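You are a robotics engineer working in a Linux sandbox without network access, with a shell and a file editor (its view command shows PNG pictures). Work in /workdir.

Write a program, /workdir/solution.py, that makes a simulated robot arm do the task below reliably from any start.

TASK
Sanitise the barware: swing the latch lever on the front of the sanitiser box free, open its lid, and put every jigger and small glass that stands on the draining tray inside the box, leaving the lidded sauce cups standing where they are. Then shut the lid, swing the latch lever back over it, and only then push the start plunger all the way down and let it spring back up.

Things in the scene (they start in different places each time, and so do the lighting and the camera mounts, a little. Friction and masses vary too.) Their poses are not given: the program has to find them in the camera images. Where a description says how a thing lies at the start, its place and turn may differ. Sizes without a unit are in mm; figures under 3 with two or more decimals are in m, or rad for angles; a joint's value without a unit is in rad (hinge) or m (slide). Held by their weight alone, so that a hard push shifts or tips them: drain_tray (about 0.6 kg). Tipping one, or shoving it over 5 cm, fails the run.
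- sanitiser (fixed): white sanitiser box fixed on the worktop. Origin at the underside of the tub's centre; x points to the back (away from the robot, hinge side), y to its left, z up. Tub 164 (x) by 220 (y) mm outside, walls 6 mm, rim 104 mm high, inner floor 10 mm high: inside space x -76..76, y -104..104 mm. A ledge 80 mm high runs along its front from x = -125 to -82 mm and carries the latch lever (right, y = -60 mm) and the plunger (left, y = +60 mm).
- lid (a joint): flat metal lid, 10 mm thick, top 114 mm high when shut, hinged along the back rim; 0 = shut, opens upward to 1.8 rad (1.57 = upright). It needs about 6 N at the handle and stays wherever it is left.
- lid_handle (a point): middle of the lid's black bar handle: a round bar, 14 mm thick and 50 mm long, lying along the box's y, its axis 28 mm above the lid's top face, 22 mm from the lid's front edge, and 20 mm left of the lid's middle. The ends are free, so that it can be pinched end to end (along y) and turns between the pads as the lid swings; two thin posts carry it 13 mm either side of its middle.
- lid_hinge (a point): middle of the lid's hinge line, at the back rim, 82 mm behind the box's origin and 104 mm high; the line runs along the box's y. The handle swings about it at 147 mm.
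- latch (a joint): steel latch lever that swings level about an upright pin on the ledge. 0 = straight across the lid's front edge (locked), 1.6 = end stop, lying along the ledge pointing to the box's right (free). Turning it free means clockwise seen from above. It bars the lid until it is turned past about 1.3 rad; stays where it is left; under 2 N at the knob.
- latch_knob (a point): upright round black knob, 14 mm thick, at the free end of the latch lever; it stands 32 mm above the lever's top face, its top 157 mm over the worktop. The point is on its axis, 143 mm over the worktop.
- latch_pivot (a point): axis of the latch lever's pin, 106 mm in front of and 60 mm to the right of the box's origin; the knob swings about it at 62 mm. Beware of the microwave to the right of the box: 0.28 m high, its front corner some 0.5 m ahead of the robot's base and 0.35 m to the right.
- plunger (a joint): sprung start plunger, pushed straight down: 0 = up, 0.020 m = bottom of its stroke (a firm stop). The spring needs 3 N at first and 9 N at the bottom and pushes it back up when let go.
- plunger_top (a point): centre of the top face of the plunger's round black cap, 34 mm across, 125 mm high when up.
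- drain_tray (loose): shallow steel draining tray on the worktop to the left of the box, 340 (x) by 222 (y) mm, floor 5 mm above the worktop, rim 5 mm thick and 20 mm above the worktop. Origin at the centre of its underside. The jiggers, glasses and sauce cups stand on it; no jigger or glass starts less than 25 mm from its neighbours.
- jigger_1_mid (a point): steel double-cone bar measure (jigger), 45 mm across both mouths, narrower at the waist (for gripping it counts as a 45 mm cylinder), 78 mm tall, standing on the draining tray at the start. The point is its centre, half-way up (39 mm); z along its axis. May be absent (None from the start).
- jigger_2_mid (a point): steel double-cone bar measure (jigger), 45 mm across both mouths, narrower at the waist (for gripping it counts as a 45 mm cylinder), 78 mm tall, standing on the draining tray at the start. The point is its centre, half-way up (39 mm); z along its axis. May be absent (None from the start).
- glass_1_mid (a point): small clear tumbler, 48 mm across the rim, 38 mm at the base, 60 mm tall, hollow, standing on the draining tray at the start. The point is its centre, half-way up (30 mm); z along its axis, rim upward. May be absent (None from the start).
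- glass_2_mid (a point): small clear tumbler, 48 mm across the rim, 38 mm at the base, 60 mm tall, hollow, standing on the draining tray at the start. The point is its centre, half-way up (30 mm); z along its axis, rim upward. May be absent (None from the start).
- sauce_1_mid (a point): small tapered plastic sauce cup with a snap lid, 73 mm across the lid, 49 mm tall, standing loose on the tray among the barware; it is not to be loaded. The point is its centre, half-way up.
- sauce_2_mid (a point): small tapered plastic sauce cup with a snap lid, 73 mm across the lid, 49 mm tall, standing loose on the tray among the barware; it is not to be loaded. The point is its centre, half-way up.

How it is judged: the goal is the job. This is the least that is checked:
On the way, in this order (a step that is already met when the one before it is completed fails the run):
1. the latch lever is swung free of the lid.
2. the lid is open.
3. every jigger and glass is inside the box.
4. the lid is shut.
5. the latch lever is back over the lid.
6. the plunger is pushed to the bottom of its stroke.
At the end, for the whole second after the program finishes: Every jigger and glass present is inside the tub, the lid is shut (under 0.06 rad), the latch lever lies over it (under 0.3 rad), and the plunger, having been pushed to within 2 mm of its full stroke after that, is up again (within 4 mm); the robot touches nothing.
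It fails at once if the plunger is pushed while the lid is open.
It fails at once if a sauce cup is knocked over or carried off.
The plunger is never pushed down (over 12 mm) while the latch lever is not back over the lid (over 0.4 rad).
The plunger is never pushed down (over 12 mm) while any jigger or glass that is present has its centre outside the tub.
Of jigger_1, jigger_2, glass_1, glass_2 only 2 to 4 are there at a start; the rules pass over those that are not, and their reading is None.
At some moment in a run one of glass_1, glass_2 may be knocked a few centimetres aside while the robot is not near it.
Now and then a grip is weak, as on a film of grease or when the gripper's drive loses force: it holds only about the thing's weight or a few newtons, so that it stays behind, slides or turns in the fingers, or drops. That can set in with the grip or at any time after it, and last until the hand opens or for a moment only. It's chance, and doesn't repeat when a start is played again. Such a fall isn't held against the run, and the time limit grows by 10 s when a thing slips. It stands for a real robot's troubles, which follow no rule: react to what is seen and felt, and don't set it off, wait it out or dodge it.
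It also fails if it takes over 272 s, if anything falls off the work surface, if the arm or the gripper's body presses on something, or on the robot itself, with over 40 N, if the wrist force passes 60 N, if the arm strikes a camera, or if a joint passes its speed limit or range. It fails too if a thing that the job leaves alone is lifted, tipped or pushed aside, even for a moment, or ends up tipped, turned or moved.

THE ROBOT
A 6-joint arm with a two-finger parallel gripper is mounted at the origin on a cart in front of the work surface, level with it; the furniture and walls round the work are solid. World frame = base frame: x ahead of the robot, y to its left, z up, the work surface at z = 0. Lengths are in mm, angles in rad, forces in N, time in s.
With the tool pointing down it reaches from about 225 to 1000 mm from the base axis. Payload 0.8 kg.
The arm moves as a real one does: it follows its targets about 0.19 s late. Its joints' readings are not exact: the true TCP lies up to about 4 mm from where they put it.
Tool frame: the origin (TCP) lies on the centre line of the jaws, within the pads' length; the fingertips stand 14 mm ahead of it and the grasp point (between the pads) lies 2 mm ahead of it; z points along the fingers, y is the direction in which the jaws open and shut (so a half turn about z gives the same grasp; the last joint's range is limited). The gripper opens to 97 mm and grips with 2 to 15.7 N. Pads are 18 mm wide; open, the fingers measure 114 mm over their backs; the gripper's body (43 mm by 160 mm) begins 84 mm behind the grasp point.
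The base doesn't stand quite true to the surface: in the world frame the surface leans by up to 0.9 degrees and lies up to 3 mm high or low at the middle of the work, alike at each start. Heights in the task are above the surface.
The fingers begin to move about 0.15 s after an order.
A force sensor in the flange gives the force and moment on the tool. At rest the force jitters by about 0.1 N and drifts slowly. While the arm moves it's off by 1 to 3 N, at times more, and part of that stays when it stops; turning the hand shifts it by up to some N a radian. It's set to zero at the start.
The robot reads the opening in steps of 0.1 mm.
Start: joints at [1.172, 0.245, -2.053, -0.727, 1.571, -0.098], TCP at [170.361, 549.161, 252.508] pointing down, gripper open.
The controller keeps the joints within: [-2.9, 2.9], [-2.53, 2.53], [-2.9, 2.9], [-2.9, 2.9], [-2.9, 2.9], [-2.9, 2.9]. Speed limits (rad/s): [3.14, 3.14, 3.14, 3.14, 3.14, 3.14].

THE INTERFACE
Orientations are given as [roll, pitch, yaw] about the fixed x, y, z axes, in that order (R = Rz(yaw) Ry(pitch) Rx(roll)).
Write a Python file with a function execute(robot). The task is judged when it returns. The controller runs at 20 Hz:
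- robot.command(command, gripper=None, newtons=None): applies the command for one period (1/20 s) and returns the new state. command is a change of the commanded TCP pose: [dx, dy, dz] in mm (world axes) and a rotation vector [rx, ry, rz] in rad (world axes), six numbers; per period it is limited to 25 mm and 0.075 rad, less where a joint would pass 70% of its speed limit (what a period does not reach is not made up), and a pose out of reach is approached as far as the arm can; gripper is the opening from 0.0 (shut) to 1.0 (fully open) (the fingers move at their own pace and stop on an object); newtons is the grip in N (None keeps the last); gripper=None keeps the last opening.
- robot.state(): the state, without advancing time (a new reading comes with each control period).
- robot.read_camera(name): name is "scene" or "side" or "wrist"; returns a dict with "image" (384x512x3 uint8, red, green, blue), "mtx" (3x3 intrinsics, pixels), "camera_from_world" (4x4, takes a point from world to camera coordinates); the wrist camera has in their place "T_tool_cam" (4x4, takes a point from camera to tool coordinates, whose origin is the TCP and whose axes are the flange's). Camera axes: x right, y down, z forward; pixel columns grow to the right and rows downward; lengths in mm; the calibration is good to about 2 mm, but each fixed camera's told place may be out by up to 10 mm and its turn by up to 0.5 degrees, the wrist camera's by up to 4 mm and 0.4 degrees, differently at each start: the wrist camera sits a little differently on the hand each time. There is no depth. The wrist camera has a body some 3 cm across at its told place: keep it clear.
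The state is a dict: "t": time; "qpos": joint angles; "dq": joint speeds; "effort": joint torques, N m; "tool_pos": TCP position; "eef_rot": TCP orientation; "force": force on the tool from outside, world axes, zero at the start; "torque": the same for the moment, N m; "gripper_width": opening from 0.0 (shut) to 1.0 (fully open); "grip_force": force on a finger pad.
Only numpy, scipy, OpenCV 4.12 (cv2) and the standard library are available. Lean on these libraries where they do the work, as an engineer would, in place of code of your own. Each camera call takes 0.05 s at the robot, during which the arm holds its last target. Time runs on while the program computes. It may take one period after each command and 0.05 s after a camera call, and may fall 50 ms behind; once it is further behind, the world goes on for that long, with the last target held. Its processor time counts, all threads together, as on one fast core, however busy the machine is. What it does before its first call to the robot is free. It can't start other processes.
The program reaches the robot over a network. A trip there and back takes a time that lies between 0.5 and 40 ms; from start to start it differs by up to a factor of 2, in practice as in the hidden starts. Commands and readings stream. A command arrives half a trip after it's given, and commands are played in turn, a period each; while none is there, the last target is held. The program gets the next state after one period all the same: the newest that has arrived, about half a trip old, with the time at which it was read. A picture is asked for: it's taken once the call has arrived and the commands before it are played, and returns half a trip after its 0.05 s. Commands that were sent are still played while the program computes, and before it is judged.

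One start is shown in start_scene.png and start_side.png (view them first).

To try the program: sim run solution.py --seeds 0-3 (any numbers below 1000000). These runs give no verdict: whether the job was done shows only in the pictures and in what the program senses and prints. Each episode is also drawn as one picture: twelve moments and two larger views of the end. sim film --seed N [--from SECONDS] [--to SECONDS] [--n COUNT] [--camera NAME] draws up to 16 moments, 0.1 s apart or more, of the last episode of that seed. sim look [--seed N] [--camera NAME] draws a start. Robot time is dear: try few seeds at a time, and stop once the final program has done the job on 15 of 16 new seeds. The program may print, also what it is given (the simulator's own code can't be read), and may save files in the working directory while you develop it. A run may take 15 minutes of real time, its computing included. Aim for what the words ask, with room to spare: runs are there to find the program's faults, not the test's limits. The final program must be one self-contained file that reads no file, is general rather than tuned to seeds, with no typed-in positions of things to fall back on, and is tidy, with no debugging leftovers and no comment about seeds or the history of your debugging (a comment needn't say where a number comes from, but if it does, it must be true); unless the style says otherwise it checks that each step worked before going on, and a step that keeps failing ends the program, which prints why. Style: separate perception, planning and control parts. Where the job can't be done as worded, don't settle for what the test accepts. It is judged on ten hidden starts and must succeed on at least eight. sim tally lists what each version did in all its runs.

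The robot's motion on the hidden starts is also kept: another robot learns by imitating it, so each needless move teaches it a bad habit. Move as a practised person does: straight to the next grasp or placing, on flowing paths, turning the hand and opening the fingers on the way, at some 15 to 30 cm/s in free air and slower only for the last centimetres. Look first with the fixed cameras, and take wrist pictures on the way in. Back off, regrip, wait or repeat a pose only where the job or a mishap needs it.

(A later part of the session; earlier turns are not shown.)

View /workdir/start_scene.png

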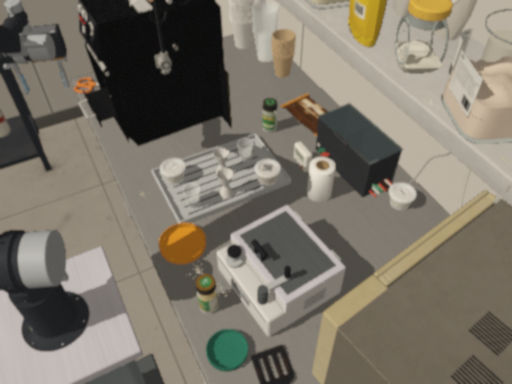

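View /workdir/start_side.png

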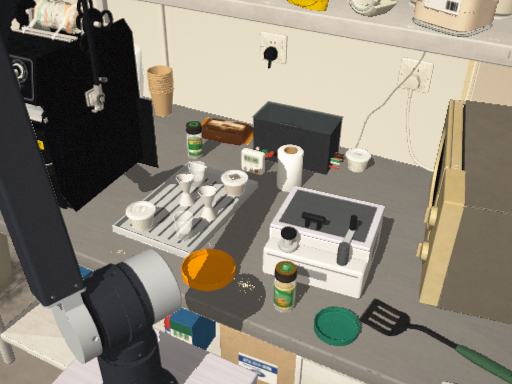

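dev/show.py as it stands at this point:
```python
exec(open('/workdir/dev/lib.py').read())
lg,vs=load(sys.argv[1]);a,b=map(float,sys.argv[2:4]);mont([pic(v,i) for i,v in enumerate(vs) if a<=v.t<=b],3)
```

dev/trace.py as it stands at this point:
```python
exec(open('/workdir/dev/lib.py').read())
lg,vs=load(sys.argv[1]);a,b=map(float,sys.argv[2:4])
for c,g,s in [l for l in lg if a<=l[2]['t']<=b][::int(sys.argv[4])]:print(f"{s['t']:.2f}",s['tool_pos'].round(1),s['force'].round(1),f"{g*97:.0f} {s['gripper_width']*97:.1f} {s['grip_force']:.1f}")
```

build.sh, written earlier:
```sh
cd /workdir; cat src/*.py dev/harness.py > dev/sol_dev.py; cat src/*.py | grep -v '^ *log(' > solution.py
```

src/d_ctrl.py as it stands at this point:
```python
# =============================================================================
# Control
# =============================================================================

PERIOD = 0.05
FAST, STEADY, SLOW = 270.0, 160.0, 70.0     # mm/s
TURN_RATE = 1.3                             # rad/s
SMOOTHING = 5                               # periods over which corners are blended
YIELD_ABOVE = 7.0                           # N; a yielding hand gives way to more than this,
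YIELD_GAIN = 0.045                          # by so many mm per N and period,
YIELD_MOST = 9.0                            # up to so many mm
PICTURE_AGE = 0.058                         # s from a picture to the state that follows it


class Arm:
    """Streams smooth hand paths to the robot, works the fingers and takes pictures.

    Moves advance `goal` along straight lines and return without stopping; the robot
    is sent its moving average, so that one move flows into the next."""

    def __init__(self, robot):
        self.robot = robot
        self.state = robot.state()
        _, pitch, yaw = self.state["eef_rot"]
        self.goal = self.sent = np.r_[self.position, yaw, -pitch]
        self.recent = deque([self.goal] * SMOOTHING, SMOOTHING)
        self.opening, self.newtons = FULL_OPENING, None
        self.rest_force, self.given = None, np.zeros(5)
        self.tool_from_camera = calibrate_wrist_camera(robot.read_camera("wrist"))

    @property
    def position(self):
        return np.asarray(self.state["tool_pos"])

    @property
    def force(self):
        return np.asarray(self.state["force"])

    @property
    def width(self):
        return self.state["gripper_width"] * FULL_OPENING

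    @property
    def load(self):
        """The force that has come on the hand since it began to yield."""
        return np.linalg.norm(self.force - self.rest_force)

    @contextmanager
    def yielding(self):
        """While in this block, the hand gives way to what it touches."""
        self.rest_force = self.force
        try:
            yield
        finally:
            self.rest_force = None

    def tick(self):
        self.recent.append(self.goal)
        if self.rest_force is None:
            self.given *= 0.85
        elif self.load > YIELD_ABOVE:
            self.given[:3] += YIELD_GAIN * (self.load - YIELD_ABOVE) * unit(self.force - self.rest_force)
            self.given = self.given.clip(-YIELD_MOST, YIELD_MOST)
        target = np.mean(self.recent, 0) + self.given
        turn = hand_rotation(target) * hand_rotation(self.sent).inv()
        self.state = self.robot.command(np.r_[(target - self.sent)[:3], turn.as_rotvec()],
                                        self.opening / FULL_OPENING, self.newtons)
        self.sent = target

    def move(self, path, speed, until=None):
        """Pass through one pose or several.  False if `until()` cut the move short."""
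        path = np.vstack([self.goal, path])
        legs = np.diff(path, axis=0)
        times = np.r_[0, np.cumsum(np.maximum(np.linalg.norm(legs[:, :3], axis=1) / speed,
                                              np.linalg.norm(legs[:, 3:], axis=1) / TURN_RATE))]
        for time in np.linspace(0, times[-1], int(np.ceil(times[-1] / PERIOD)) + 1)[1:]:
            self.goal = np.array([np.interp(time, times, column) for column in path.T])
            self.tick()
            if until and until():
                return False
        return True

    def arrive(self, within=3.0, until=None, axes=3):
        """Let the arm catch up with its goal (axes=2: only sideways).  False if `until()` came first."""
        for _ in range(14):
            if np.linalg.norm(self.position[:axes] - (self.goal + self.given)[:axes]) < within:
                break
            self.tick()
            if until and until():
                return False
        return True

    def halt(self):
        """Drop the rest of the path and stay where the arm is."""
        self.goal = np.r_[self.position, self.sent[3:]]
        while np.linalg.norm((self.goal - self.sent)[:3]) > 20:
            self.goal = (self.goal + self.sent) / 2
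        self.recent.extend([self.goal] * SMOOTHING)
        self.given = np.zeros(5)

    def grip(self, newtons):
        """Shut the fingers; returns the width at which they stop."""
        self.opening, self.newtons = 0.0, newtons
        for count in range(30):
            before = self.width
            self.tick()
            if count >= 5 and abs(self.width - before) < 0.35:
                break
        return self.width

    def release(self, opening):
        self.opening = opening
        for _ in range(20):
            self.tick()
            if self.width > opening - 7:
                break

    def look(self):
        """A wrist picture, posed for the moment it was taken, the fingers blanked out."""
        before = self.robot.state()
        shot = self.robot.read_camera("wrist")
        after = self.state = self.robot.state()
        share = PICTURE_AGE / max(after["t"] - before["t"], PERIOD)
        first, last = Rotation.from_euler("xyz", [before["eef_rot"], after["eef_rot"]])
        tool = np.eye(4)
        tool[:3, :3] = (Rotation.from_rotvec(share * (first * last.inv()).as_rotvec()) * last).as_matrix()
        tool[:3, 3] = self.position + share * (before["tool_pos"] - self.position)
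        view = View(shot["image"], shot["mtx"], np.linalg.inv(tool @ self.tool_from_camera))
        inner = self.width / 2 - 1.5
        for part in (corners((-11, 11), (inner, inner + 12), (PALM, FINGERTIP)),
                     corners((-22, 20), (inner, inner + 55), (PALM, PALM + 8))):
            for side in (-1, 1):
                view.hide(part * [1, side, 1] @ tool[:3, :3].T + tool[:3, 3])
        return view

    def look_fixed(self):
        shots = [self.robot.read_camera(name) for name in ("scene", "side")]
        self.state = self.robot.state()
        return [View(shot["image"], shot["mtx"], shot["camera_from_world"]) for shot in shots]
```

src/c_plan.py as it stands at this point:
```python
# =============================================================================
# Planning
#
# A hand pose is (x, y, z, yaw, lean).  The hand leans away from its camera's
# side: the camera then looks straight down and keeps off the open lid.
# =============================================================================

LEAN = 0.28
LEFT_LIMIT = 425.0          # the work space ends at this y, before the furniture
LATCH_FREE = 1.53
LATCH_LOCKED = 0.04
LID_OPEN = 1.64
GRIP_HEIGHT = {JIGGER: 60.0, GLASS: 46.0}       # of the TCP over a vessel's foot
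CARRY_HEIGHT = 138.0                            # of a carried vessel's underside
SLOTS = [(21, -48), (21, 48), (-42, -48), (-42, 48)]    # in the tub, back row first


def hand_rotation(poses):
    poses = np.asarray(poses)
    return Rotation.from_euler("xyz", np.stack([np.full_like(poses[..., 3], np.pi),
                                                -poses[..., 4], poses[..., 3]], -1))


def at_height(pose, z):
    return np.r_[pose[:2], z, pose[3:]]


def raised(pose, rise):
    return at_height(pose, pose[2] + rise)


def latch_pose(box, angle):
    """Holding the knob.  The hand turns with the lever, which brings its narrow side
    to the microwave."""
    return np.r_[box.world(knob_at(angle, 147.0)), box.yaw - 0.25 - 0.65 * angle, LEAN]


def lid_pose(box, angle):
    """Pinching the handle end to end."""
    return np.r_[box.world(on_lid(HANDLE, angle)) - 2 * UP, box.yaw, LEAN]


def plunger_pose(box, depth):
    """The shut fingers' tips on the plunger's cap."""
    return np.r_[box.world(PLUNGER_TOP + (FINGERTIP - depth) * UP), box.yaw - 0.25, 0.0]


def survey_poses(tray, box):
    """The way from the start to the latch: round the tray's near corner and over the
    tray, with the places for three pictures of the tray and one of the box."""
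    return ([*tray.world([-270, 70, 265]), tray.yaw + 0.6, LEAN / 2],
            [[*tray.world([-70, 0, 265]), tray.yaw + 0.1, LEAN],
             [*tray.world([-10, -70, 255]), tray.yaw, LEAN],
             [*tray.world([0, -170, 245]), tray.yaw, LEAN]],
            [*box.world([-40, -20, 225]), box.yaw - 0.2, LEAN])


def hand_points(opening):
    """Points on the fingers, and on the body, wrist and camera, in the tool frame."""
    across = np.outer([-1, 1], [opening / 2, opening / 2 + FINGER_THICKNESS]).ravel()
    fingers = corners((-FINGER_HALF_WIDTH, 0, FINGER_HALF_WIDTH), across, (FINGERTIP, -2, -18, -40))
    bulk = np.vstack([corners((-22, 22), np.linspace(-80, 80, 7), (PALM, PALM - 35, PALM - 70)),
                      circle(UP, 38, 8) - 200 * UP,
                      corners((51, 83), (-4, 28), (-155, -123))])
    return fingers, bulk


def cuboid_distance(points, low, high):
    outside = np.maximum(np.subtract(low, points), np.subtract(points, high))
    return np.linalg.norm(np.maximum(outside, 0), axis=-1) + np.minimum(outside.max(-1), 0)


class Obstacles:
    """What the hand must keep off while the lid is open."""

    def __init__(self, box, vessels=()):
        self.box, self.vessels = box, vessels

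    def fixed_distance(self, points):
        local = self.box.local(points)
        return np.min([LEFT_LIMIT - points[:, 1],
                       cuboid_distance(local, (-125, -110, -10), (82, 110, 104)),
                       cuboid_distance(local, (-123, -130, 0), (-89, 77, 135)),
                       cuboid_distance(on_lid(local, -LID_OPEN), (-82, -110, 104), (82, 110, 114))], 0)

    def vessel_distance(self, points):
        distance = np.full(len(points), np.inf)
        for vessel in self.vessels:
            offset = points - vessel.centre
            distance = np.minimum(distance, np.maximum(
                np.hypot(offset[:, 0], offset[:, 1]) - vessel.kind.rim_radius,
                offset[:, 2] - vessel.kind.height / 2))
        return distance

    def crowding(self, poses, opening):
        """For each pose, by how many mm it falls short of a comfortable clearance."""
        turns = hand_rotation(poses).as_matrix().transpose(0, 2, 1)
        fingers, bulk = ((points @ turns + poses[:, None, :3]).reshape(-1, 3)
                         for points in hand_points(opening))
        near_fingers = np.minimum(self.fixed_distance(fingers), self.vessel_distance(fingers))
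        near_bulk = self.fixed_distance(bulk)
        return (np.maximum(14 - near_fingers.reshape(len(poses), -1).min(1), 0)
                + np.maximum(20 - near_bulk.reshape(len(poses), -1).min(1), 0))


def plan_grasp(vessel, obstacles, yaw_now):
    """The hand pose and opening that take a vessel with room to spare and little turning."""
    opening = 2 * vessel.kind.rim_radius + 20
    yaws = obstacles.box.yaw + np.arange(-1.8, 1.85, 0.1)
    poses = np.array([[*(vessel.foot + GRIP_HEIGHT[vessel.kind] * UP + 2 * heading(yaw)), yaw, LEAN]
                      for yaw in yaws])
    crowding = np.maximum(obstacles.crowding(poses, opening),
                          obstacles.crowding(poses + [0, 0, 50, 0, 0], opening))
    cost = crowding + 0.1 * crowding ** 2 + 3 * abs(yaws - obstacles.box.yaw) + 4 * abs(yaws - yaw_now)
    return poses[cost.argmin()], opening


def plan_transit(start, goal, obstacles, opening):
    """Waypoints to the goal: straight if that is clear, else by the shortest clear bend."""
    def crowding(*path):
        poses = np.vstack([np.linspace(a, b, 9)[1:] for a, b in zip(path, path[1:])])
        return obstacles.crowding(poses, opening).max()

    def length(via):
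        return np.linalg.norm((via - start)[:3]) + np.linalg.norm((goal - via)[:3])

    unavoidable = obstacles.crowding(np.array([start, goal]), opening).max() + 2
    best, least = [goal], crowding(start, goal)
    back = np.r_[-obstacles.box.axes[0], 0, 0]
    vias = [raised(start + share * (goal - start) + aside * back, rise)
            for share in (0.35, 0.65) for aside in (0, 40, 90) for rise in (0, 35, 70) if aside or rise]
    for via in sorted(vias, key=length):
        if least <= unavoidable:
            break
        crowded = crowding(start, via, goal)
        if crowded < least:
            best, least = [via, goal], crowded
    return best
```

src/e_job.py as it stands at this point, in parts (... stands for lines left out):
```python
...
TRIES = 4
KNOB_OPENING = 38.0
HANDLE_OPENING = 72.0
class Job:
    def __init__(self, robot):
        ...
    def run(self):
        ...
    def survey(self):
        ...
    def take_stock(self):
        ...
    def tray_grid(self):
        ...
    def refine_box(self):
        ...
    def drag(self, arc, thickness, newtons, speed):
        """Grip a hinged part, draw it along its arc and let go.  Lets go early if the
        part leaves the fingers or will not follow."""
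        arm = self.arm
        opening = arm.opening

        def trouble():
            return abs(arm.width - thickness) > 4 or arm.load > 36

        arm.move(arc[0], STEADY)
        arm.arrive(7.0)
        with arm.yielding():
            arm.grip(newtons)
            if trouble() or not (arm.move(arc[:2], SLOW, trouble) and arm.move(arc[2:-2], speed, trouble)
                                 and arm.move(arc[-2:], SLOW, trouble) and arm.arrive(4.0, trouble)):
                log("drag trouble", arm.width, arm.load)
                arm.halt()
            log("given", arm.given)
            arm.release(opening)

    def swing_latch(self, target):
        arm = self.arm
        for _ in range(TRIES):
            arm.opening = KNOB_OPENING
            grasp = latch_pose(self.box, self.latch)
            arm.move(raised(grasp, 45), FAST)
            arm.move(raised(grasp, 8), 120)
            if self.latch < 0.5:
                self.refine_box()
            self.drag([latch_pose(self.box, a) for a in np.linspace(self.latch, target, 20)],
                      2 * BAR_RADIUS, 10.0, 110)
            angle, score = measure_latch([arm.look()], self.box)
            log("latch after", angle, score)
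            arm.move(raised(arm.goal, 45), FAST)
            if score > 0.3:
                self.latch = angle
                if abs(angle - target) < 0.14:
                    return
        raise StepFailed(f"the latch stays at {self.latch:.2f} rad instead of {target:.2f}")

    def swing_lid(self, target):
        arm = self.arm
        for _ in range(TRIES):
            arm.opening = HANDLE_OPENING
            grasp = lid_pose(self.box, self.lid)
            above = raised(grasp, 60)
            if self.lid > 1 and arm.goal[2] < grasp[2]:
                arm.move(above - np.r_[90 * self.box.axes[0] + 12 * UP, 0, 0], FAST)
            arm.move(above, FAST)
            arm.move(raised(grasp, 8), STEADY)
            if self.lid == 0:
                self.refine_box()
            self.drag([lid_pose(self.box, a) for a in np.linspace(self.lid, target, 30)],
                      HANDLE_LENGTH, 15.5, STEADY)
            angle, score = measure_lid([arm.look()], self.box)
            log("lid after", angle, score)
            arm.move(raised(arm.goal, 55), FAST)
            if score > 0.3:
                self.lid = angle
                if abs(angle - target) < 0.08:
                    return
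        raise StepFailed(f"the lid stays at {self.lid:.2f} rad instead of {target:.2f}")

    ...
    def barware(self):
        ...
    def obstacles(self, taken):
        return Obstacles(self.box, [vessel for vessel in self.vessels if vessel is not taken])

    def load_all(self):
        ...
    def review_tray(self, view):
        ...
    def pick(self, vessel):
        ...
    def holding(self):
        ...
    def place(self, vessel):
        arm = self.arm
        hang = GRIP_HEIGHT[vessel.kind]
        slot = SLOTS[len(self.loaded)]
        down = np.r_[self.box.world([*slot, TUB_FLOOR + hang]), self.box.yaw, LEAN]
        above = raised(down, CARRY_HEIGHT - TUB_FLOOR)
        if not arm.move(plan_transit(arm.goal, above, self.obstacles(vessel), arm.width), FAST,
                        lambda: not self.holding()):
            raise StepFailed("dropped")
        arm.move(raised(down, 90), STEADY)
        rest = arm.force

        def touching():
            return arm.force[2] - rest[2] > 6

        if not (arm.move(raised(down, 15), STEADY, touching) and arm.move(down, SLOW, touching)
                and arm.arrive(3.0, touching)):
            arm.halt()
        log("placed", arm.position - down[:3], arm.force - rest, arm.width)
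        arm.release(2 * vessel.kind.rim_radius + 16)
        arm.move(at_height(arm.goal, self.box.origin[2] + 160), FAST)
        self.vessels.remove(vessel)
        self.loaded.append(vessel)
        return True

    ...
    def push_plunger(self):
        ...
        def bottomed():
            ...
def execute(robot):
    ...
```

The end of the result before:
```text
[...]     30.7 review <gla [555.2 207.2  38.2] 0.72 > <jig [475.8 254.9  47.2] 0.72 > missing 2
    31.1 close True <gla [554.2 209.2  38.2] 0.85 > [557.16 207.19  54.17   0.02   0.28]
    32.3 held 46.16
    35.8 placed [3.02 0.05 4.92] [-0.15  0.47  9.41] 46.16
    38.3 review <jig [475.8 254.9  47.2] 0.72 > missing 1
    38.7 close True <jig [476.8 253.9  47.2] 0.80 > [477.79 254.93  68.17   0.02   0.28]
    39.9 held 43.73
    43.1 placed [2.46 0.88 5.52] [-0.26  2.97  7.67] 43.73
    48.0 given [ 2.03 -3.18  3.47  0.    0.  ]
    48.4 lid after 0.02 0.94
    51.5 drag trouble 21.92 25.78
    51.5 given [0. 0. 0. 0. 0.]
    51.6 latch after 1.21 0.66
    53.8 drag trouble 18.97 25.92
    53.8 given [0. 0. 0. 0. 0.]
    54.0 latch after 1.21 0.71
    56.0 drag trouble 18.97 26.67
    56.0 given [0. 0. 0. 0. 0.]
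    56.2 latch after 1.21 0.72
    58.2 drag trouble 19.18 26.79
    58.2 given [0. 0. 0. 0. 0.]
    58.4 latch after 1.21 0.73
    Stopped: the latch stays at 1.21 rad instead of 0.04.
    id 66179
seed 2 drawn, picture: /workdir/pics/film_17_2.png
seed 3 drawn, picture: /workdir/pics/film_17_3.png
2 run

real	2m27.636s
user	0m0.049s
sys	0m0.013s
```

```bash
cd /workdir; python3 dev/show.py 66179 12 52; python3 dev/trace.py 66179 9.5 13 2;echo; python3 dev/trace.py 66179 45 52 2
```

View /workdir/pics/a.png

View /workdir/pics/film_17_3.png

```text
9.51 [ 489.8 -145.6  155.9] [ 1.3 -2.4  0.4] 72 72.0 0.0
9.61 [ 489.5 -145.2  146.8] [-0.1 -2.4 -0. ] 72 72.0 0.0
9.71 [ 489.2 -144.3  140.8] [-0.3 -2.5  0.3] 72 72.0 0.0
9.81 [ 489.3 -143.3  138.3] [ 0.1 -2.2 -0.3] 0 72.0 0.0
9.91 [ 489.5 -142.5  137.5] [ 0.1 -2.3  0.3] 0 70.9 0.0
10.01 [ 489.5 -142.   136.9] [ 0.1 -2.3  0.3] 0 59.5 0.0
10.11 [ 489.6 -143.   136.8] [  5.4 -12.1  -3.3] 0 50.1 15.6
10.21 [ 489.6 -143.   136.8] [  2.9 -11.8  -0.9] 0 50.1 15.6
10.31 [ 489.6 -143.   136.8] [  2.9 -12.1  -1.1] 0 50.1 15.6
10.41 [ 489.6 -143.   136.8] [  3.8 -12.2   0.4] 0 50.1 15.6
10.51 [ 489.5 -143.   136.9] [  9.3 -12.   -7.7] 0 50.1 15.5
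10.61 [ 490.7 -143.   141. ] [  6.8 -10.6  -9.3] 0 50.1 15.5
10.71 [ 493.4 -143.   149.6] [ 0.3 -9.9 -7.3] 0 50.1 15.5
10.81 [ 497.7 -142.9  159.8] [-10.   -8.2  -3.1] 0 50.1 15.5
10.91 [ 503.3 -142.9  170.2] [-21.2  -6.6   4.9] 0 50.1 15.5
11.01 [ 511.4 -142.7  181.3] [-24.6  -4.8   9.4] 0 50.1 15.5
11.11 [ 522.9 -142.5  193.3] [-24.2  -2.5  12.5] 0 50.1 15.5
11.21 [ 535.6 -142.2  204.9] [-19.6  -1.2  13.2] 0 50.1 15.4
11.31 [ 548.8 -141.9  215.3] [-14.9  -1.3  10. ] 0 50.1 15.5
11.41 [ 561.7 -141.5  223.7] [-3.4 -3.9 -5.1] 0 50.1 15.5
11.51 [ 573.9 -141.2  230.3] [-3.4 -4.6 -5.8] 0 50.1 15.5
11.61 [ 588.8 -140.8  236.2] [-5.  -2.7 -1.3] 0 50.1 15.5
11.71 [ 604.7 -140.4  240.5] [-6.3 -1.4  3.1] 0 50.1 15.5
11.81 [ 621.  -139.9  242.9] [-6.5 -0.9  3.1] 0 50.1 15.5
11.91 [ 636.4 -139.5  243.5] [-3.5 -0.8  4.9] 0 50.1 15.5
12.01 [ 649.3 -139.   242.6] [-3.8 -0.5  5.1] 0 50.1 15.5
12.11 [ 658.9 -138.7  241.3] [-2.5 -0.4  6.4] 0 50.1 15.5
12.21 [ 665.4 -138.5  239.9] [-3.3 -0.3  6.6] 0 50.1 15.5
12.31 [ 669.  -138.4  239.1] [-2.3 -0.7  6. ] 0 50.1 15.5
12.41 [ 670.5 -138.3  238.7] [-2.4 -1.3  6.2] 72 50.1 15.5
12.51 [ 670.9 -138.3  238.6] [-3.2 -0.6  5.7] 72 50.1 15.5
12.61 [ 670.4 -138.5  237.1] [ 0.2 -1.6 -1. ] 72 56.1 0.0
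12.71 [ 670.6 -138.8  236.3] [-0.1 -2.1 -0.9] 72 68.5 0.0
12.89 [ 672.3 -139.6  238. ] [-0.4 -1.8 -0.8] 72 71.9 0.0
12.99 [ 673.  -139.8  238.5] [-0.3 -1.5 -1.1] 72 72.0 0.0

45.04 [ 666.8 -140.3  289.9] [-0.2 -1.9 -0.3] 72 72.0 0.0
45.14 [ 673.  -139.7  277.3] [ 1.3 -2.  -1.2] 72 72.0 0.0
45.24 [ 678.  -139.8  265.2] [ 1.1 -2.3  0.5] 72 72.0 0.0
45.34 [ 679.1 -139.3  252.3] [-0.1 -1.6 -0. ] 72 72.0 0.0
45.44 [ 678.3 -138.6  242.7] [ 0.7 -1.7 -1.1] 72 72.0 0.0
45.54 [ 678.  -138.3  239.4] [ 0.2 -2.4 -0. ] 0 72.0 0.0
45.64 [ 678.1 -138.1  238.9] [-0.3 -2.  -0.5] 0 70.9 0.0
45.74 [ 678.1 -138.1  238.6] [-0.2 -1.6 -0.2] 0 59.5 0.0
45.84 [ 678.  -138.1  238.4] [-0.9 -2.   0.6] 0 50.1 15.5
45.94 [ 678.  -138.1  238.4] [-1.  -1.9  1.3] 0 50.1 15.5
46.04 [ 678.  -138.   238.4] [ 0.1 -2.3  1.6] 0 50.1 15.5
46.14 [ 677.9 -138.   238.5] [ 4.3 -4.   2.1] 0 50.1 15.5
46.24 [ 676.7 -138.   238.8] [ 6.9 -8.7  6.9] 0 50.1 15.5
46.34 [ 670.2 -138.2  240.6] [ 6.8 -8.8  6.6] 0 50.1 15.5
46.44 [ 658.7 -138.6  243.2] [ 6.5 -8.5  7.2] 0 50.1 15.5
46.54 [ 644.5 -139.1  245. ] [ 5.5 -8.3  6.1] 0 50.1 15.5
46.64 [ 629.3 -139.6  245.4] [ 3.6 -8.3  8.5] 0 50.1 15.5
46.74 [ 613.9 -140.1  244.1] [ 3.1 -6.7 10. ] 0 50.1 15.5
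46.84 [ 598.7 -140.5  241.3] [ 1.8 -6.6 10.5] 0 50.1 15.4
46.94 [ 583.7 -141.   236.7] [ 0.4 -5.4 12. ] 0 50.1 15.4
47.04 [ 569.2 -141.4  230.4] [-1.5 -5.4 13.3] 0 50.1 15.4
47.14 [ 555.1 -141.8  222.4] [-3.3 -5.9 12.5] 0 50.1 15.4
47.24 [ 540.7 -142.1  212.4] [ 13.2 -11.4 -12.3] 0 50.1 15.6
47.34 [ 529.4 -142.3  202.9] [13.1 -9.6 -9.8] 0 50.1 15.6
47.44 [ 519.9 -142.7  192.5] [ 2.  -5.1  2.5] 0 50.1 15.5
47.54 [ 510.3 -142.9  179.4] [-3.3 -3.8  5. ] 0 50.1 15.5
47.64 [ 502.7 -143.   166.2] [-3.7 -5.9  5. ] 0 50.1 15.5
47.74 [ 497.7 -143.   155.7] [-2.  -5.2  3.6] 0 50.1 15.5
47.84 [ 494.8 -143.   148.2] [-1.3 -5.1  3.4] 0 50.1 15.5
47.94 [ 493.2 -143.1  143.3] [-0.1 -2.3  2.2] 0 50.1 15.4
48.04 [ 492.4 -143.1  140.9] [-0.  -1.8  1.5] 72 50.1 15.4
48.14 [ 492.2 -143.1  140.2] [0.9 0.5 1.7] 72 50.1 15.4
48.24 [ 491.5 -143.5  139.5] [ 0.7 -2.1 -0.6] 72 56.1 0.0
48.34 [ 491.2 -143.9  139.2] [ 0.6 -1.4 -0.1] 72 68.6 0.0
48.52 [ 491.2 -144.4  139.4] [ 0.5 -1.3  0.2] 72 71.9 0.0
48.62 [ 491.  -144.4  139.2] [ 0.2 -1.6  0.1] 72 72.0 0.0
48.72 [ 488.8 -143.5  142.5] [-0.5 -1.2 -1.2] 38 72.0 0.0
48.82 [ 486.1 -142.4  154.6] [ 0.3 -1.3 -0.8] 38 72.0 0.0
48.92 [ 485.2 -144.3  170. ] [-0.2 -0.9 -0.6] 38 65.9 0.0
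49.02 [ 483.8 -151.5  180.8] [ 0.5 -1.7 -1.1] 38 52.3 0.0
49.12 [ 480.7 -162.8  184.4] [-0.1 -2.2 -1.1] 38 40.4 0.0
49.22 [ 476.4 -176.1  184.9] [ 0.3 -2.8 -0.8] 38 38.3 0.0
49.32 [ 472.9 -190.5  186.6] [-0.2 -2.1  1.1] 38 38.0 0.0
49.42 [ 469.5 -205.3  188.1] [-0.2 -1.4 -0.3] 38 38.0 0.0
49.52 [ 466.2 -220.3  188.6] [-0.8 -2.  -0.1] 38 38.0 0.0
49.62 [ 462.5 -235.2  188.1] [-1.3 -2.5  0.2] 38 38.0 0.0
49.72 [ 458.8 -249.9  187.7] [-1.  -3.  -0.2] 38 38.0 0.0
49.82 [ 455.7 -263.7  186.9] [-1.1 -3.2  0.1] 38 38.0 0.0
49.92 [ 453.4 -273.6  183.7] [-1.3 -3.8  0.2] 38 38.0 0.0
50.02 [ 451.9 -278.5  176.2] [-1.3 -2.9  1. ] 38 38.0 0.0
50.12 [ 452.7 -281.3  167.2] [-2.7 -2.8  0. ] 38 38.0 0.0
50.22 [ 454.1 -283.1  157.4] [-1.6 -2.8  0. ] 38 38.0 0.0
50.32 [ 455.3 -284.2  149.7] [-1.4 -2.9 -0.4] 38 38.0 0.0
50.42 [ 455.8 -284.8  145.8] [-1.  -2.8  0.2] 0 38.0 0.0
50.52 [ 455.8 -284.7  144.7] [-1.  -3.1 -0.4] 0 38.0 0.0
50.62 [ 455.2 -284.3  144.2] [-0.7 -3.   0.4] 0 32.0 0.0
50.72 [ 454.8 -284.1  143.9] [-1.  -2.8 -0.2] 0 18.3 0.0
50.82 [ 454.4 -284.6  143.8] [-1.4 -3.2  0.4] 0 13.8 10.0
50.92 [ 454.4 -284.6  143.8] [-1.7 -3.1  0.9] 0 13.8 10.0
51.02 [ 454.6 -284.6  143.8] [-2.2 -3.4  2.3] 0 13.8 10.0
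51.12 [ 455.6 -284.4  143.7] [-1.5 -7.4  4.5] 0 13.9 10.0
51.22 [ 458.6 -283.9  143.7] [-2.3 -8.   5. ] 0 13.9 10.0
51.32 [ 464.5 -282.3  143.6] [-2.9 -7.3  7.4] 0 13.9 10.0
51.42 [ 467.8 -281.2  142.7] [-22.  -10.2  16.5] 0 15.0 9.9
51.52 [ 473.1 -275.9  141.6] [-21.6  -9.9  13.6] 38 30.1 9.8
51.69 [ 475.9 -271.5  140.6] [-24.3  -9.8   8.3] 38 40.7 9.8
51.79 [ 474.7 -272.6  140.5] [-19.3  -8.8   8. ] 38 37.7 8.4
51.89 [ 474.2 -271.9  141.5] [ -7.1 -18.4  -7.7] 38 38.1 8.2
51.99 [ 471.9 -270.1  147.4] [ -6.4 -16.6 -13.7] 38 38.1 7.4
```

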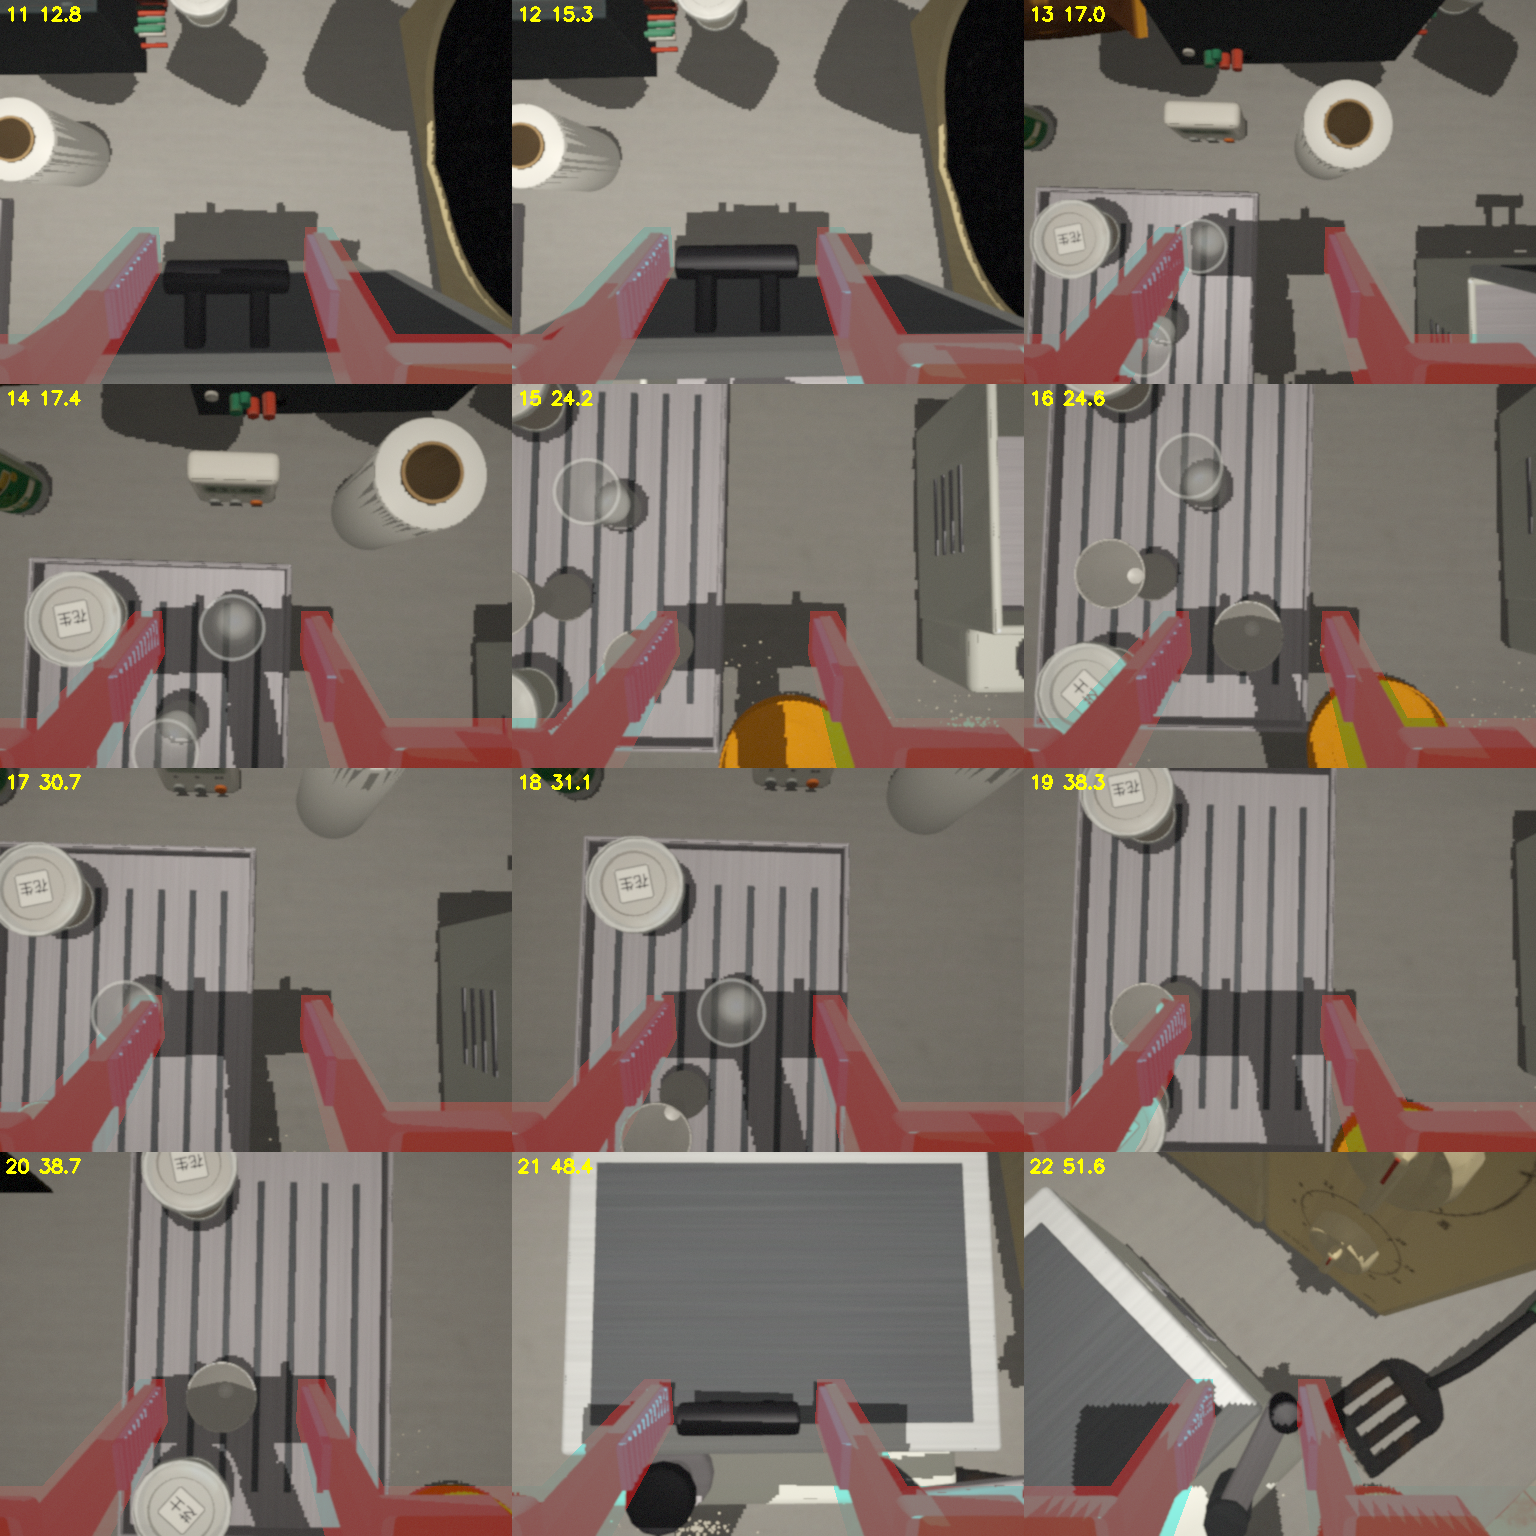

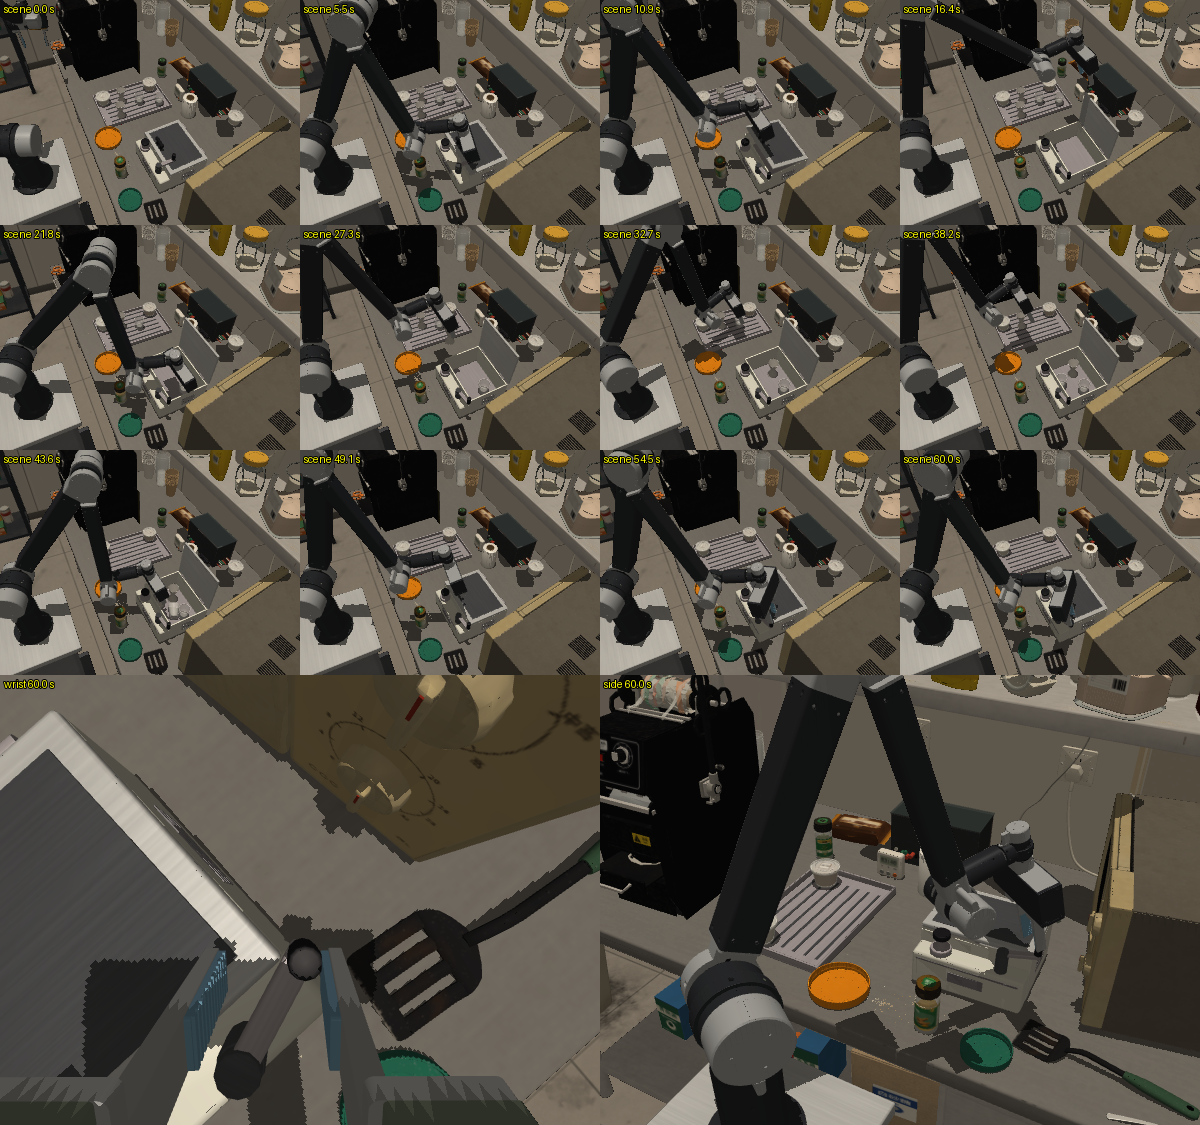

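```bash
cd /workdir; python3 - <<'E'
s=open('src/d_ctrl.py').read()
s=s.replace('''        if self.rest_force is None:
            self.given *= 0.85
        elif self.load > YIELD_ABOVE:''','''        self.given *= 0.92
        if self.rest_force is not None and self.load > YIELD_ABOVE:''').replace("YIELD_GAIN = 0.045 ","YIELD_GAIN = 0.055 ")
open('src/d_ctrl.py','w').write(s)
s=open('src/c_plan.py').read()
s=s.replace('''box, vessels=()):
        self.box, self.vessels = box, vessels''','''box, lid_angle, vessels):
        self.box, self.lid_angle, self.vessels = box, lid_angle, vessels''').replace("on_lid(local, -LID_OPEN)","on_lid(local, -self.lid_angle)").replace("LATCH_FREE = 1.53","LATCH_FREE = 1.57").replace("LATCH_LOCKED = 0.04","LATCH_LOCKED = 0.02").replace("LID_OPEN = 1.64","LID_OPEN = 1.65")
open('src/c_plan.py','w').write(s)
s=open('src/e_job.py').read()
s=s.replace("Obstacles(self.box, [","Obstacles(self.box, self.lid, [")
s=s.replace('''speed):
        """Grip a hinged part, draw it along its arc and let go.  Lets go early if the
        part leaves the fingers or will not follow."""''','''speed, press_home=False):
        """Grip a hinged part, draw it along its arc, if asked press it down on its seat,
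        and let go.  False if the part left the fingers or would not follow."""''')
i=s.index("            if trouble() or not");j=s.index("    def swing_latch")
s=s[:i]+'''            done = (not trouble() and arm.move(arc[:2], SLOW, trouble)
                    and arm.move(arc[2:-2], speed, trouble) and arm.move(arc[-2:], SLOW, trouble))
            if done and press_home:
                arm.move(raised(arc[-1], -26), 30, lambda: seated() or trouble())
                done = seated()
            elif done:
                done = arm.arrive(4.0, trouble)
            log("drag", done, arm.width, arm.load, arm.position - arc[-1][:3])
            if press_home or not done:
                arm.halt()
            arm.release(opening)
        return done

'''+s[j:]
s=s.replace('''arm.load > 36
''','''arm.load > 36

        def seated():
            return arm.force[2] - arm.rest_force[2] > 14 and arm.position[2] < arc[-1][2] + 8
''')
s=s.replace('''            self.drag([lid_pose(self.box, a) for a in np.linspace(self.lid, target, 30)],
                      HANDLE_LENGTH, 15.5, STEADY)''','''            done = self.drag([lid_pose(self.box, a) for a in np.linspace(self.lid, target, 30)],
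                             HANDLE_LENGTH, 15.5, 140, press_home=shutting)''').replace("if abs(angle - target) < 0.08:","if (done and angle < 0.05) if shutting else angle > target - 0.14:").replace('''    def swing_lid(self, target):
        arm = self.arm
''','''    def swing_lid(self, target):
        arm = self.arm
        shutting = target == 0
''')
s=s.replace("rest[2] > 6","rest[2] > 4.5").replace("arm.move(raised(down, 15), STEADY, touching) and arm.move(down, SLOW, touching)","arm.move(raised(down, 17), 200, touching) and arm.move(down, 50, touching)")
open('src/e_job.py','w').write(s)
E
sh dev/build.sh; time sim run dev/sol_dev.py --seeds 4-7
```

```text
seed 4: ran (41.28 s, 0.08 s of it while the program computed)
  peaks (forces smoothed over 0.04 s; joint_speed as a share of its limit): {'wrist_N': 38.07, 'joint_speed': 0.34}
  printed:
    3.9 tray <[512. 230.   0.] 0.000> <[521.5 230.7   1.4] -0.004> 0.74 box <[ 533.7 -100.7    0. ] -0.160> <[ 545.  -103.    -5.2] -0.173> 0.85
    4.2 box <[ 545.  -102.8   -4.9] -0.173> 0.17 0.89
    4.7 refine <[ 545.9 -102.2   -4.7] -0.174> 0.51
    6.9 drag True 13.80 9.62 [ 4.48 -0.54  0.58]
    7.4 latch after 1.51 0.96
    9.0 refine <[ 544.8 -103.4   -3.7] -0.177> 0.79
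    12.3 drag True 50.12 7.18 [-4.57  0.64  1.65]
    12.8 lid after 1.59 0.65
    13.0 stock <jig [503.9 224.5  45.4] 0.79 > <gla [587.9 272.9  36.4] 0.70 > <sau [413.8 197.4  30.9] 0.66 > <sau [611.3 179.   30.9] 0.60 >
    14.7 review <jig [503.9 224.5  45.4] 0.77 > <gla [587.9 271.9  36.4] 0.69 > missing 0
    15.1 close True <jig [504.9 223.5  45.4] 0.80 > [505.92 224.14  66.37  -0.18   0.28]
    16.3 held 43.73
    19.6 placed [1.02 0.21 2.88] [-0.35  1.44  5.28] 43.73
    22.0 review <gla [587.9 271.9  36.4] 0.69 > missing 1
    22.4 close True <gla [587.9 271.9  36.4] 0.78 > [589.87 271.54  52.37  -0.18   0.28]
    23.6 held 45.76
    26.8 placed [-0.18  0.84  2.58] [-1.57  1.53  5.41] 45.76
    31.9 drag True 50.12 24.69 [-0.51 -0.34 -0.9 ]
    32.3 lid after -0.02 0.99
    36.3 drag True 13.90 9.60 [-1.94 -3.5   1.21]
    36.7 latch after 0.09 0.99
    38.8 plunger 17.66 [-11.42   0.69  23.83]
    Done: barware loaded, lid shut and latched, plunger pushed.
    id 68862
seed 5: ran (52.33 s, 0.07 s of it while the program computed)
  peaks (forces smoothed over 0.04 s; joint_speed as a share of its limit): {'wrist_N': 36.09, 'joint_speed': 0.34}
  printed:
    3.9 tray <[520. 206.   0.] 0.000> <[520.1 204.    5.2] -0.007> 0.49 box <[602.6 -94.5   0. ] -0.080> <[605.1 -99.2  -5.2] -0.096> 0.87
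    4.2 box <[605.1 -98.9  -5.1] -0.095> 0.03 0.87
    4.7 refine <[ 606.  -100.1   -4.7] -0.099> 0.49
    7.0 drag True 13.80 7.20 [ 3.99 -1.26 -0.08]
    7.4 latch after 1.53 0.89
    9.0 refine <[ 604.8 -102.1   -3.1] -0.105> 0.79
    12.3 drag True 50.12 6.72 [-3.5   2.45  1.28]
    12.8 lid after 1.59 0.78
    13.0 stock <jig [488.  270.5  49.2] 0.71 > <jig [414.3 282.3  49.2] 0.71 > <sau [623.7 193.3  34.7] 0.62 > <gla [398.6 174.9  40.2] 0.61 > <sau [511.2 189.1  34.7] 0.52 >
    14.9 review <jig [493.  266.5  49.2] 0.81 > <jig [414.3 282.3  49.2] 0.71 > <gla [402.6 171.9  40.2] 0.76 > missing 1
    15.3 close True <gla [401.6 170.9  40.2] 0.70 > [404.61 171.64  56.24  -0.11   0.28]
    17.0 held 46.47
    17.5 lost at lift
    17.7 review <jig [490.  265.5  49.2] 0.71 > <jig [414.3 282.3  49.2] 0.71 > <gla [401.6 170.9  40.2] 0.70 > missing 2
    18.1 close True <gla [396.6 164.9  40.2] 0.75 > [403.61 170.64  56.24  -0.11   0.28]
    19.8 held 46.47
    22.9 placed [1.47 0.2  6.7 ] [-2.27  2.42 11.13] 46.47
    25.4 review <jig [490.  265.5  49.2] 0.71 > <jig [414.3 282.3  49.2] 0.71 > missing 2
    25.8 close True <jig [491.  267.5  49.2] 0.77 > [491.54 264.2   70.24  -0.71   0.28]
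    26.9 held 44.03
    30.0 placed [1.07 1.29 6.43] [-0.13 -0.36  7.91] 44.03
    32.2 review <jig [414.3 282.3  49.2] 0.71 > missing 1
    32.6 close True <jig [422.3 282.3  49.2] 0.65 > [416.33 282.04  70.24  -0.11   0.28]
    34.2 held 44.95
    37.7 placed [2.01 0.   5.13] [0.96 1.81 7.01] 44.95
    42.9 drag True 50.12 27.37 [-0.92 -0.06 -1.12]
    43.4 lid after 0.00 0.95
    47.4 drag True 13.90 6.38 [-0.89 -3.24  1.24]
    47.8 latch after 0.03 0.83
    49.9 plunger 18.36 [-14.27   1.59  24.12]
    Done: barware loaded, lid shut and latched, plunger pushed.
    id 68258
seed 6: ran (55.43 s, 0.08 s of it while the program computed)
  peaks (forces smoothed over 0.04 s; joint_speed as a share of its limit): {'wrist_N': 41.39, 'joint_speed': 0.35}
  printed:
    3.9 tray <[532. 214.   0.] 0.000> <[520.9 231.4   1.2] -0.003> 0.71 box <[ 589.2 -111.5    0. ] -0.080> <[ 580.9 -119.2   -5.6] -0.054> 0.89
    4.3 box <[ 581.  -119.6   -6.1] -0.056> 0.27 0.77
    4.7 refine <[ 581.7 -120.5   -5.8] -0.060> 0.51
    6.9 drag True 13.80 7.45 [ 3.4  -1.69  0.35]
    7.3 latch after 1.51 1.00
    9.0 refine <[ 581.  -121.4   -5.1] -0.060> 0.80
    12.2 drag True 50.12 7.76 [-5.13 -0.2   2.03]
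    12.6 lid after 1.59 0.67
    12.9 stock <jig [509.6 206.4  45.2] 0.77 > <jig [590.9 244.9  45.2] 0.75 > <gla [423.3 190.4  36.2] 0.65 > <gla [627.  169.8  36.2] 0.63 > <sau [391.  278.   30.7] 0.62 > <sau [511.1 292.7  30.7] 0.60 >
    14.3 review <jig [509.6 206.4  45.2] 0.77 > <jig [590.9 244.9  45.2] 0.75 > <gla [423.3 190.4  36.2] 0.65 > <gla [628.  169.8  36.2] 0.57 > missing 3
    14.7 close True <gla [628.  168.8  36.2] 0.61 > [629.98 169.73  52.16  -0.06   0.28]
    16.0 held 46.06
    19.1 placed [1.14 0.22 3.3 ] [-0.    0.59  4.93] 46.06
    21.3 review <jig [509.6 206.4  45.2] 0.77 > <jig [591.9 243.9  45.2] 0.76 > <gla [423.3 190.4  36.2] 0.65 > missing 2
    21.7 close True <jig [510.6 205.4  45.2] 0.84 > [511.16 205.21  66.16  -0.66   0.28]
    22.9 held 44.14
    25.9 placed [0.25 1.18 3.3 ] [-0.55  1.53  8.44] 44.03
    27.8 review <jig [591.9 243.9  45.2] 0.85 > <gla [423.3 190.4  36.2] 0.65 > missing 1
    28.2 close False <gla [423.3 190.4  36.2] 0.65 > [425.28 190.31  52.16  -0.06   0.28]
    28.5 new <gla [440.9 246.6  36.2] 0.73 >
    28.5 review <jig [591.9 243.9  45.2] 0.85 > <gla [440.9 246.6  36.2] 0.65 > missing 1
    29.0 close True <gla [440.9 247.6  36.2] 0.68 > [442.92 246.31  52.16  -0.16   0.28]
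    30.5 held 45.96
    34.0 placed [1.6  0.6  3.51] [-0.46  1.34  6.68] 45.96
    36.3 review <jig [590.9 244.9  45.2] 0.69 > missing 0
    36.7 close True <jig [590.9 242.9  45.2] 0.81 > [592.94 244.83  66.16  -0.06   0.28]
    37.9 held 43.93
    40.9 placed [-0.46  0.79  4.43] [-1.88  1.12 11.39] 43.93
    46.1 drag True 50.12 32.62 [-0.26 -0.93 -0.77]
    46.5 lid after -0.02 0.99
    50.6 drag True 13.90 8.38 [-1.82 -6.02  1.11]
    51.1 latch after 0.12 1.00
    53.1 plunger 16.61 [-16.71   2.63  28.69]
    Done: barware loaded, lid shut and latched, plunger pushed.
    id 66106
seed 7: ran (54.32 s, 0.06 s of it while the program computed)
  peaks (forces smoothed over 0.04 s; joint_speed as a share of its limit): {'wrist_N': 34.78, 'joint_speed': 0.34}
  printed:
    3.7 tray <[516. 238.   0.] 0.000> <[520.7 229.7   1.2] -0.004> 0.77 box <[569.1 -69.9   0. ] -0.160> <[578.8 -74.8  -5. ] -0.110> 0.87
    4.0 box <[578.7 -74.7  -4.5] -0.111> 0.09 1.00
    4.5 refine <[579.1 -75.8  -4.7] -0.117> 0.51
    6.8 drag True 13.80 4.85 [ 3.2  -0.94  0.07]
    7.2 latch after 1.54 1.00
    8.9 refine <[578.9 -77.   -4.5] -0.117> 0.78
    12.2 drag True 50.12 7.13 [-4.57  0.07  1.64]
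    12.6 lid after 1.61 0.91
    12.8 stock <gla [406.7 163.9  36.2] 0.83 > <jig [632.1 289.3  45.2] 0.83 > <gla [425.7 252.6  36.2] 0.80 > <jig [504.2 172.3  45.2] 0.76 > <sau [618.  189.4  30.7] 0.68 > <sau [543.3 265.9  30.7] 0.66 >
    14.3 review <gla [406.7 163.9  36.2] 0.83 > <jig [632.1 290.3  45.2] 0.84 > <gla [425.7 252.6  36.2] 0.80 > <jig [504.2 173.3  45.2] 0.65 > missing 2
    14.7 close True <jig [505.2 172.3  45.2] 0.72 > [506.18 173.06  66.24  -0.12   0.28]
    16.0 held 43.83
    19.0 placed [1.15 0.33 4.4 ] [-0.33 -2.41  4.97] 43.83
    21.0 review <gla [410.7 161.9  36.2] 0.70 > <jig [632.1 290.3  45.2] 0.84 > <gla [426.7 249.6  36.2] 0.75 > missing 1
    21.4 close True <gla [407.7 163.9  36.2] 0.87 > [412.65 161.68  52.24  -0.12   0.28]
    23.0 held 46.06
    25.8 placed [0.54 1.2  5.42] [-2.23 -0.21  7.97] 46.06
    27.8 review <jig [633.1 290.3  45.2] 0.82 > <gla [426.7 253.6  36.2] 0.64 > missing 0
    28.2 close True <gla [426.7 252.6  36.2] 0.88 > [428.73 253.36  52.24  -0.12   0.28]
    29.5 held 45.86
    32.9 placed [1.69 0.3  2.91] [-0.05  0.59  5.6 ] 45.86
    35.3 review <jig [631.1 290.3  45.2] 0.70 > missing 0
    35.6 close True <jig [631.1 289.3  45.2] 0.79 > [633.12 290.08  66.24  -0.12   0.28]
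    36.8 held 43.73
    39.9 placed [-0.85  1.26  3.94] [-2.28  0.43  7.92] 43.73
    45.1 drag True 50.12 28.68 [ 2.23 -0.47 -0.33]
    45.5 lid after -0.01 0.95
    49.5 drag True 13.90 6.57 [-1.31 -3.5   1.35]
    49.9 latch after 0.06 0.94
    51.9 plunger 16.57 [-9.25  0.56 18.83]
    Done: barware loaded, lid shut and latched, plunger pushed.
    id 63371
seed 4 drawn, picture: /workdir/pics/film_21_4.png
seed 5 drawn, picture: /workdir/pics/film_21_5.png
seed 6 drawn, picture: /workdir/pics/film_21_6.png
seed 7 drawn, picture: /workdir/pics/film_21_7.png
4 run

real	2m32.331s
user	0m0.040s
sys	0m0.016s
```

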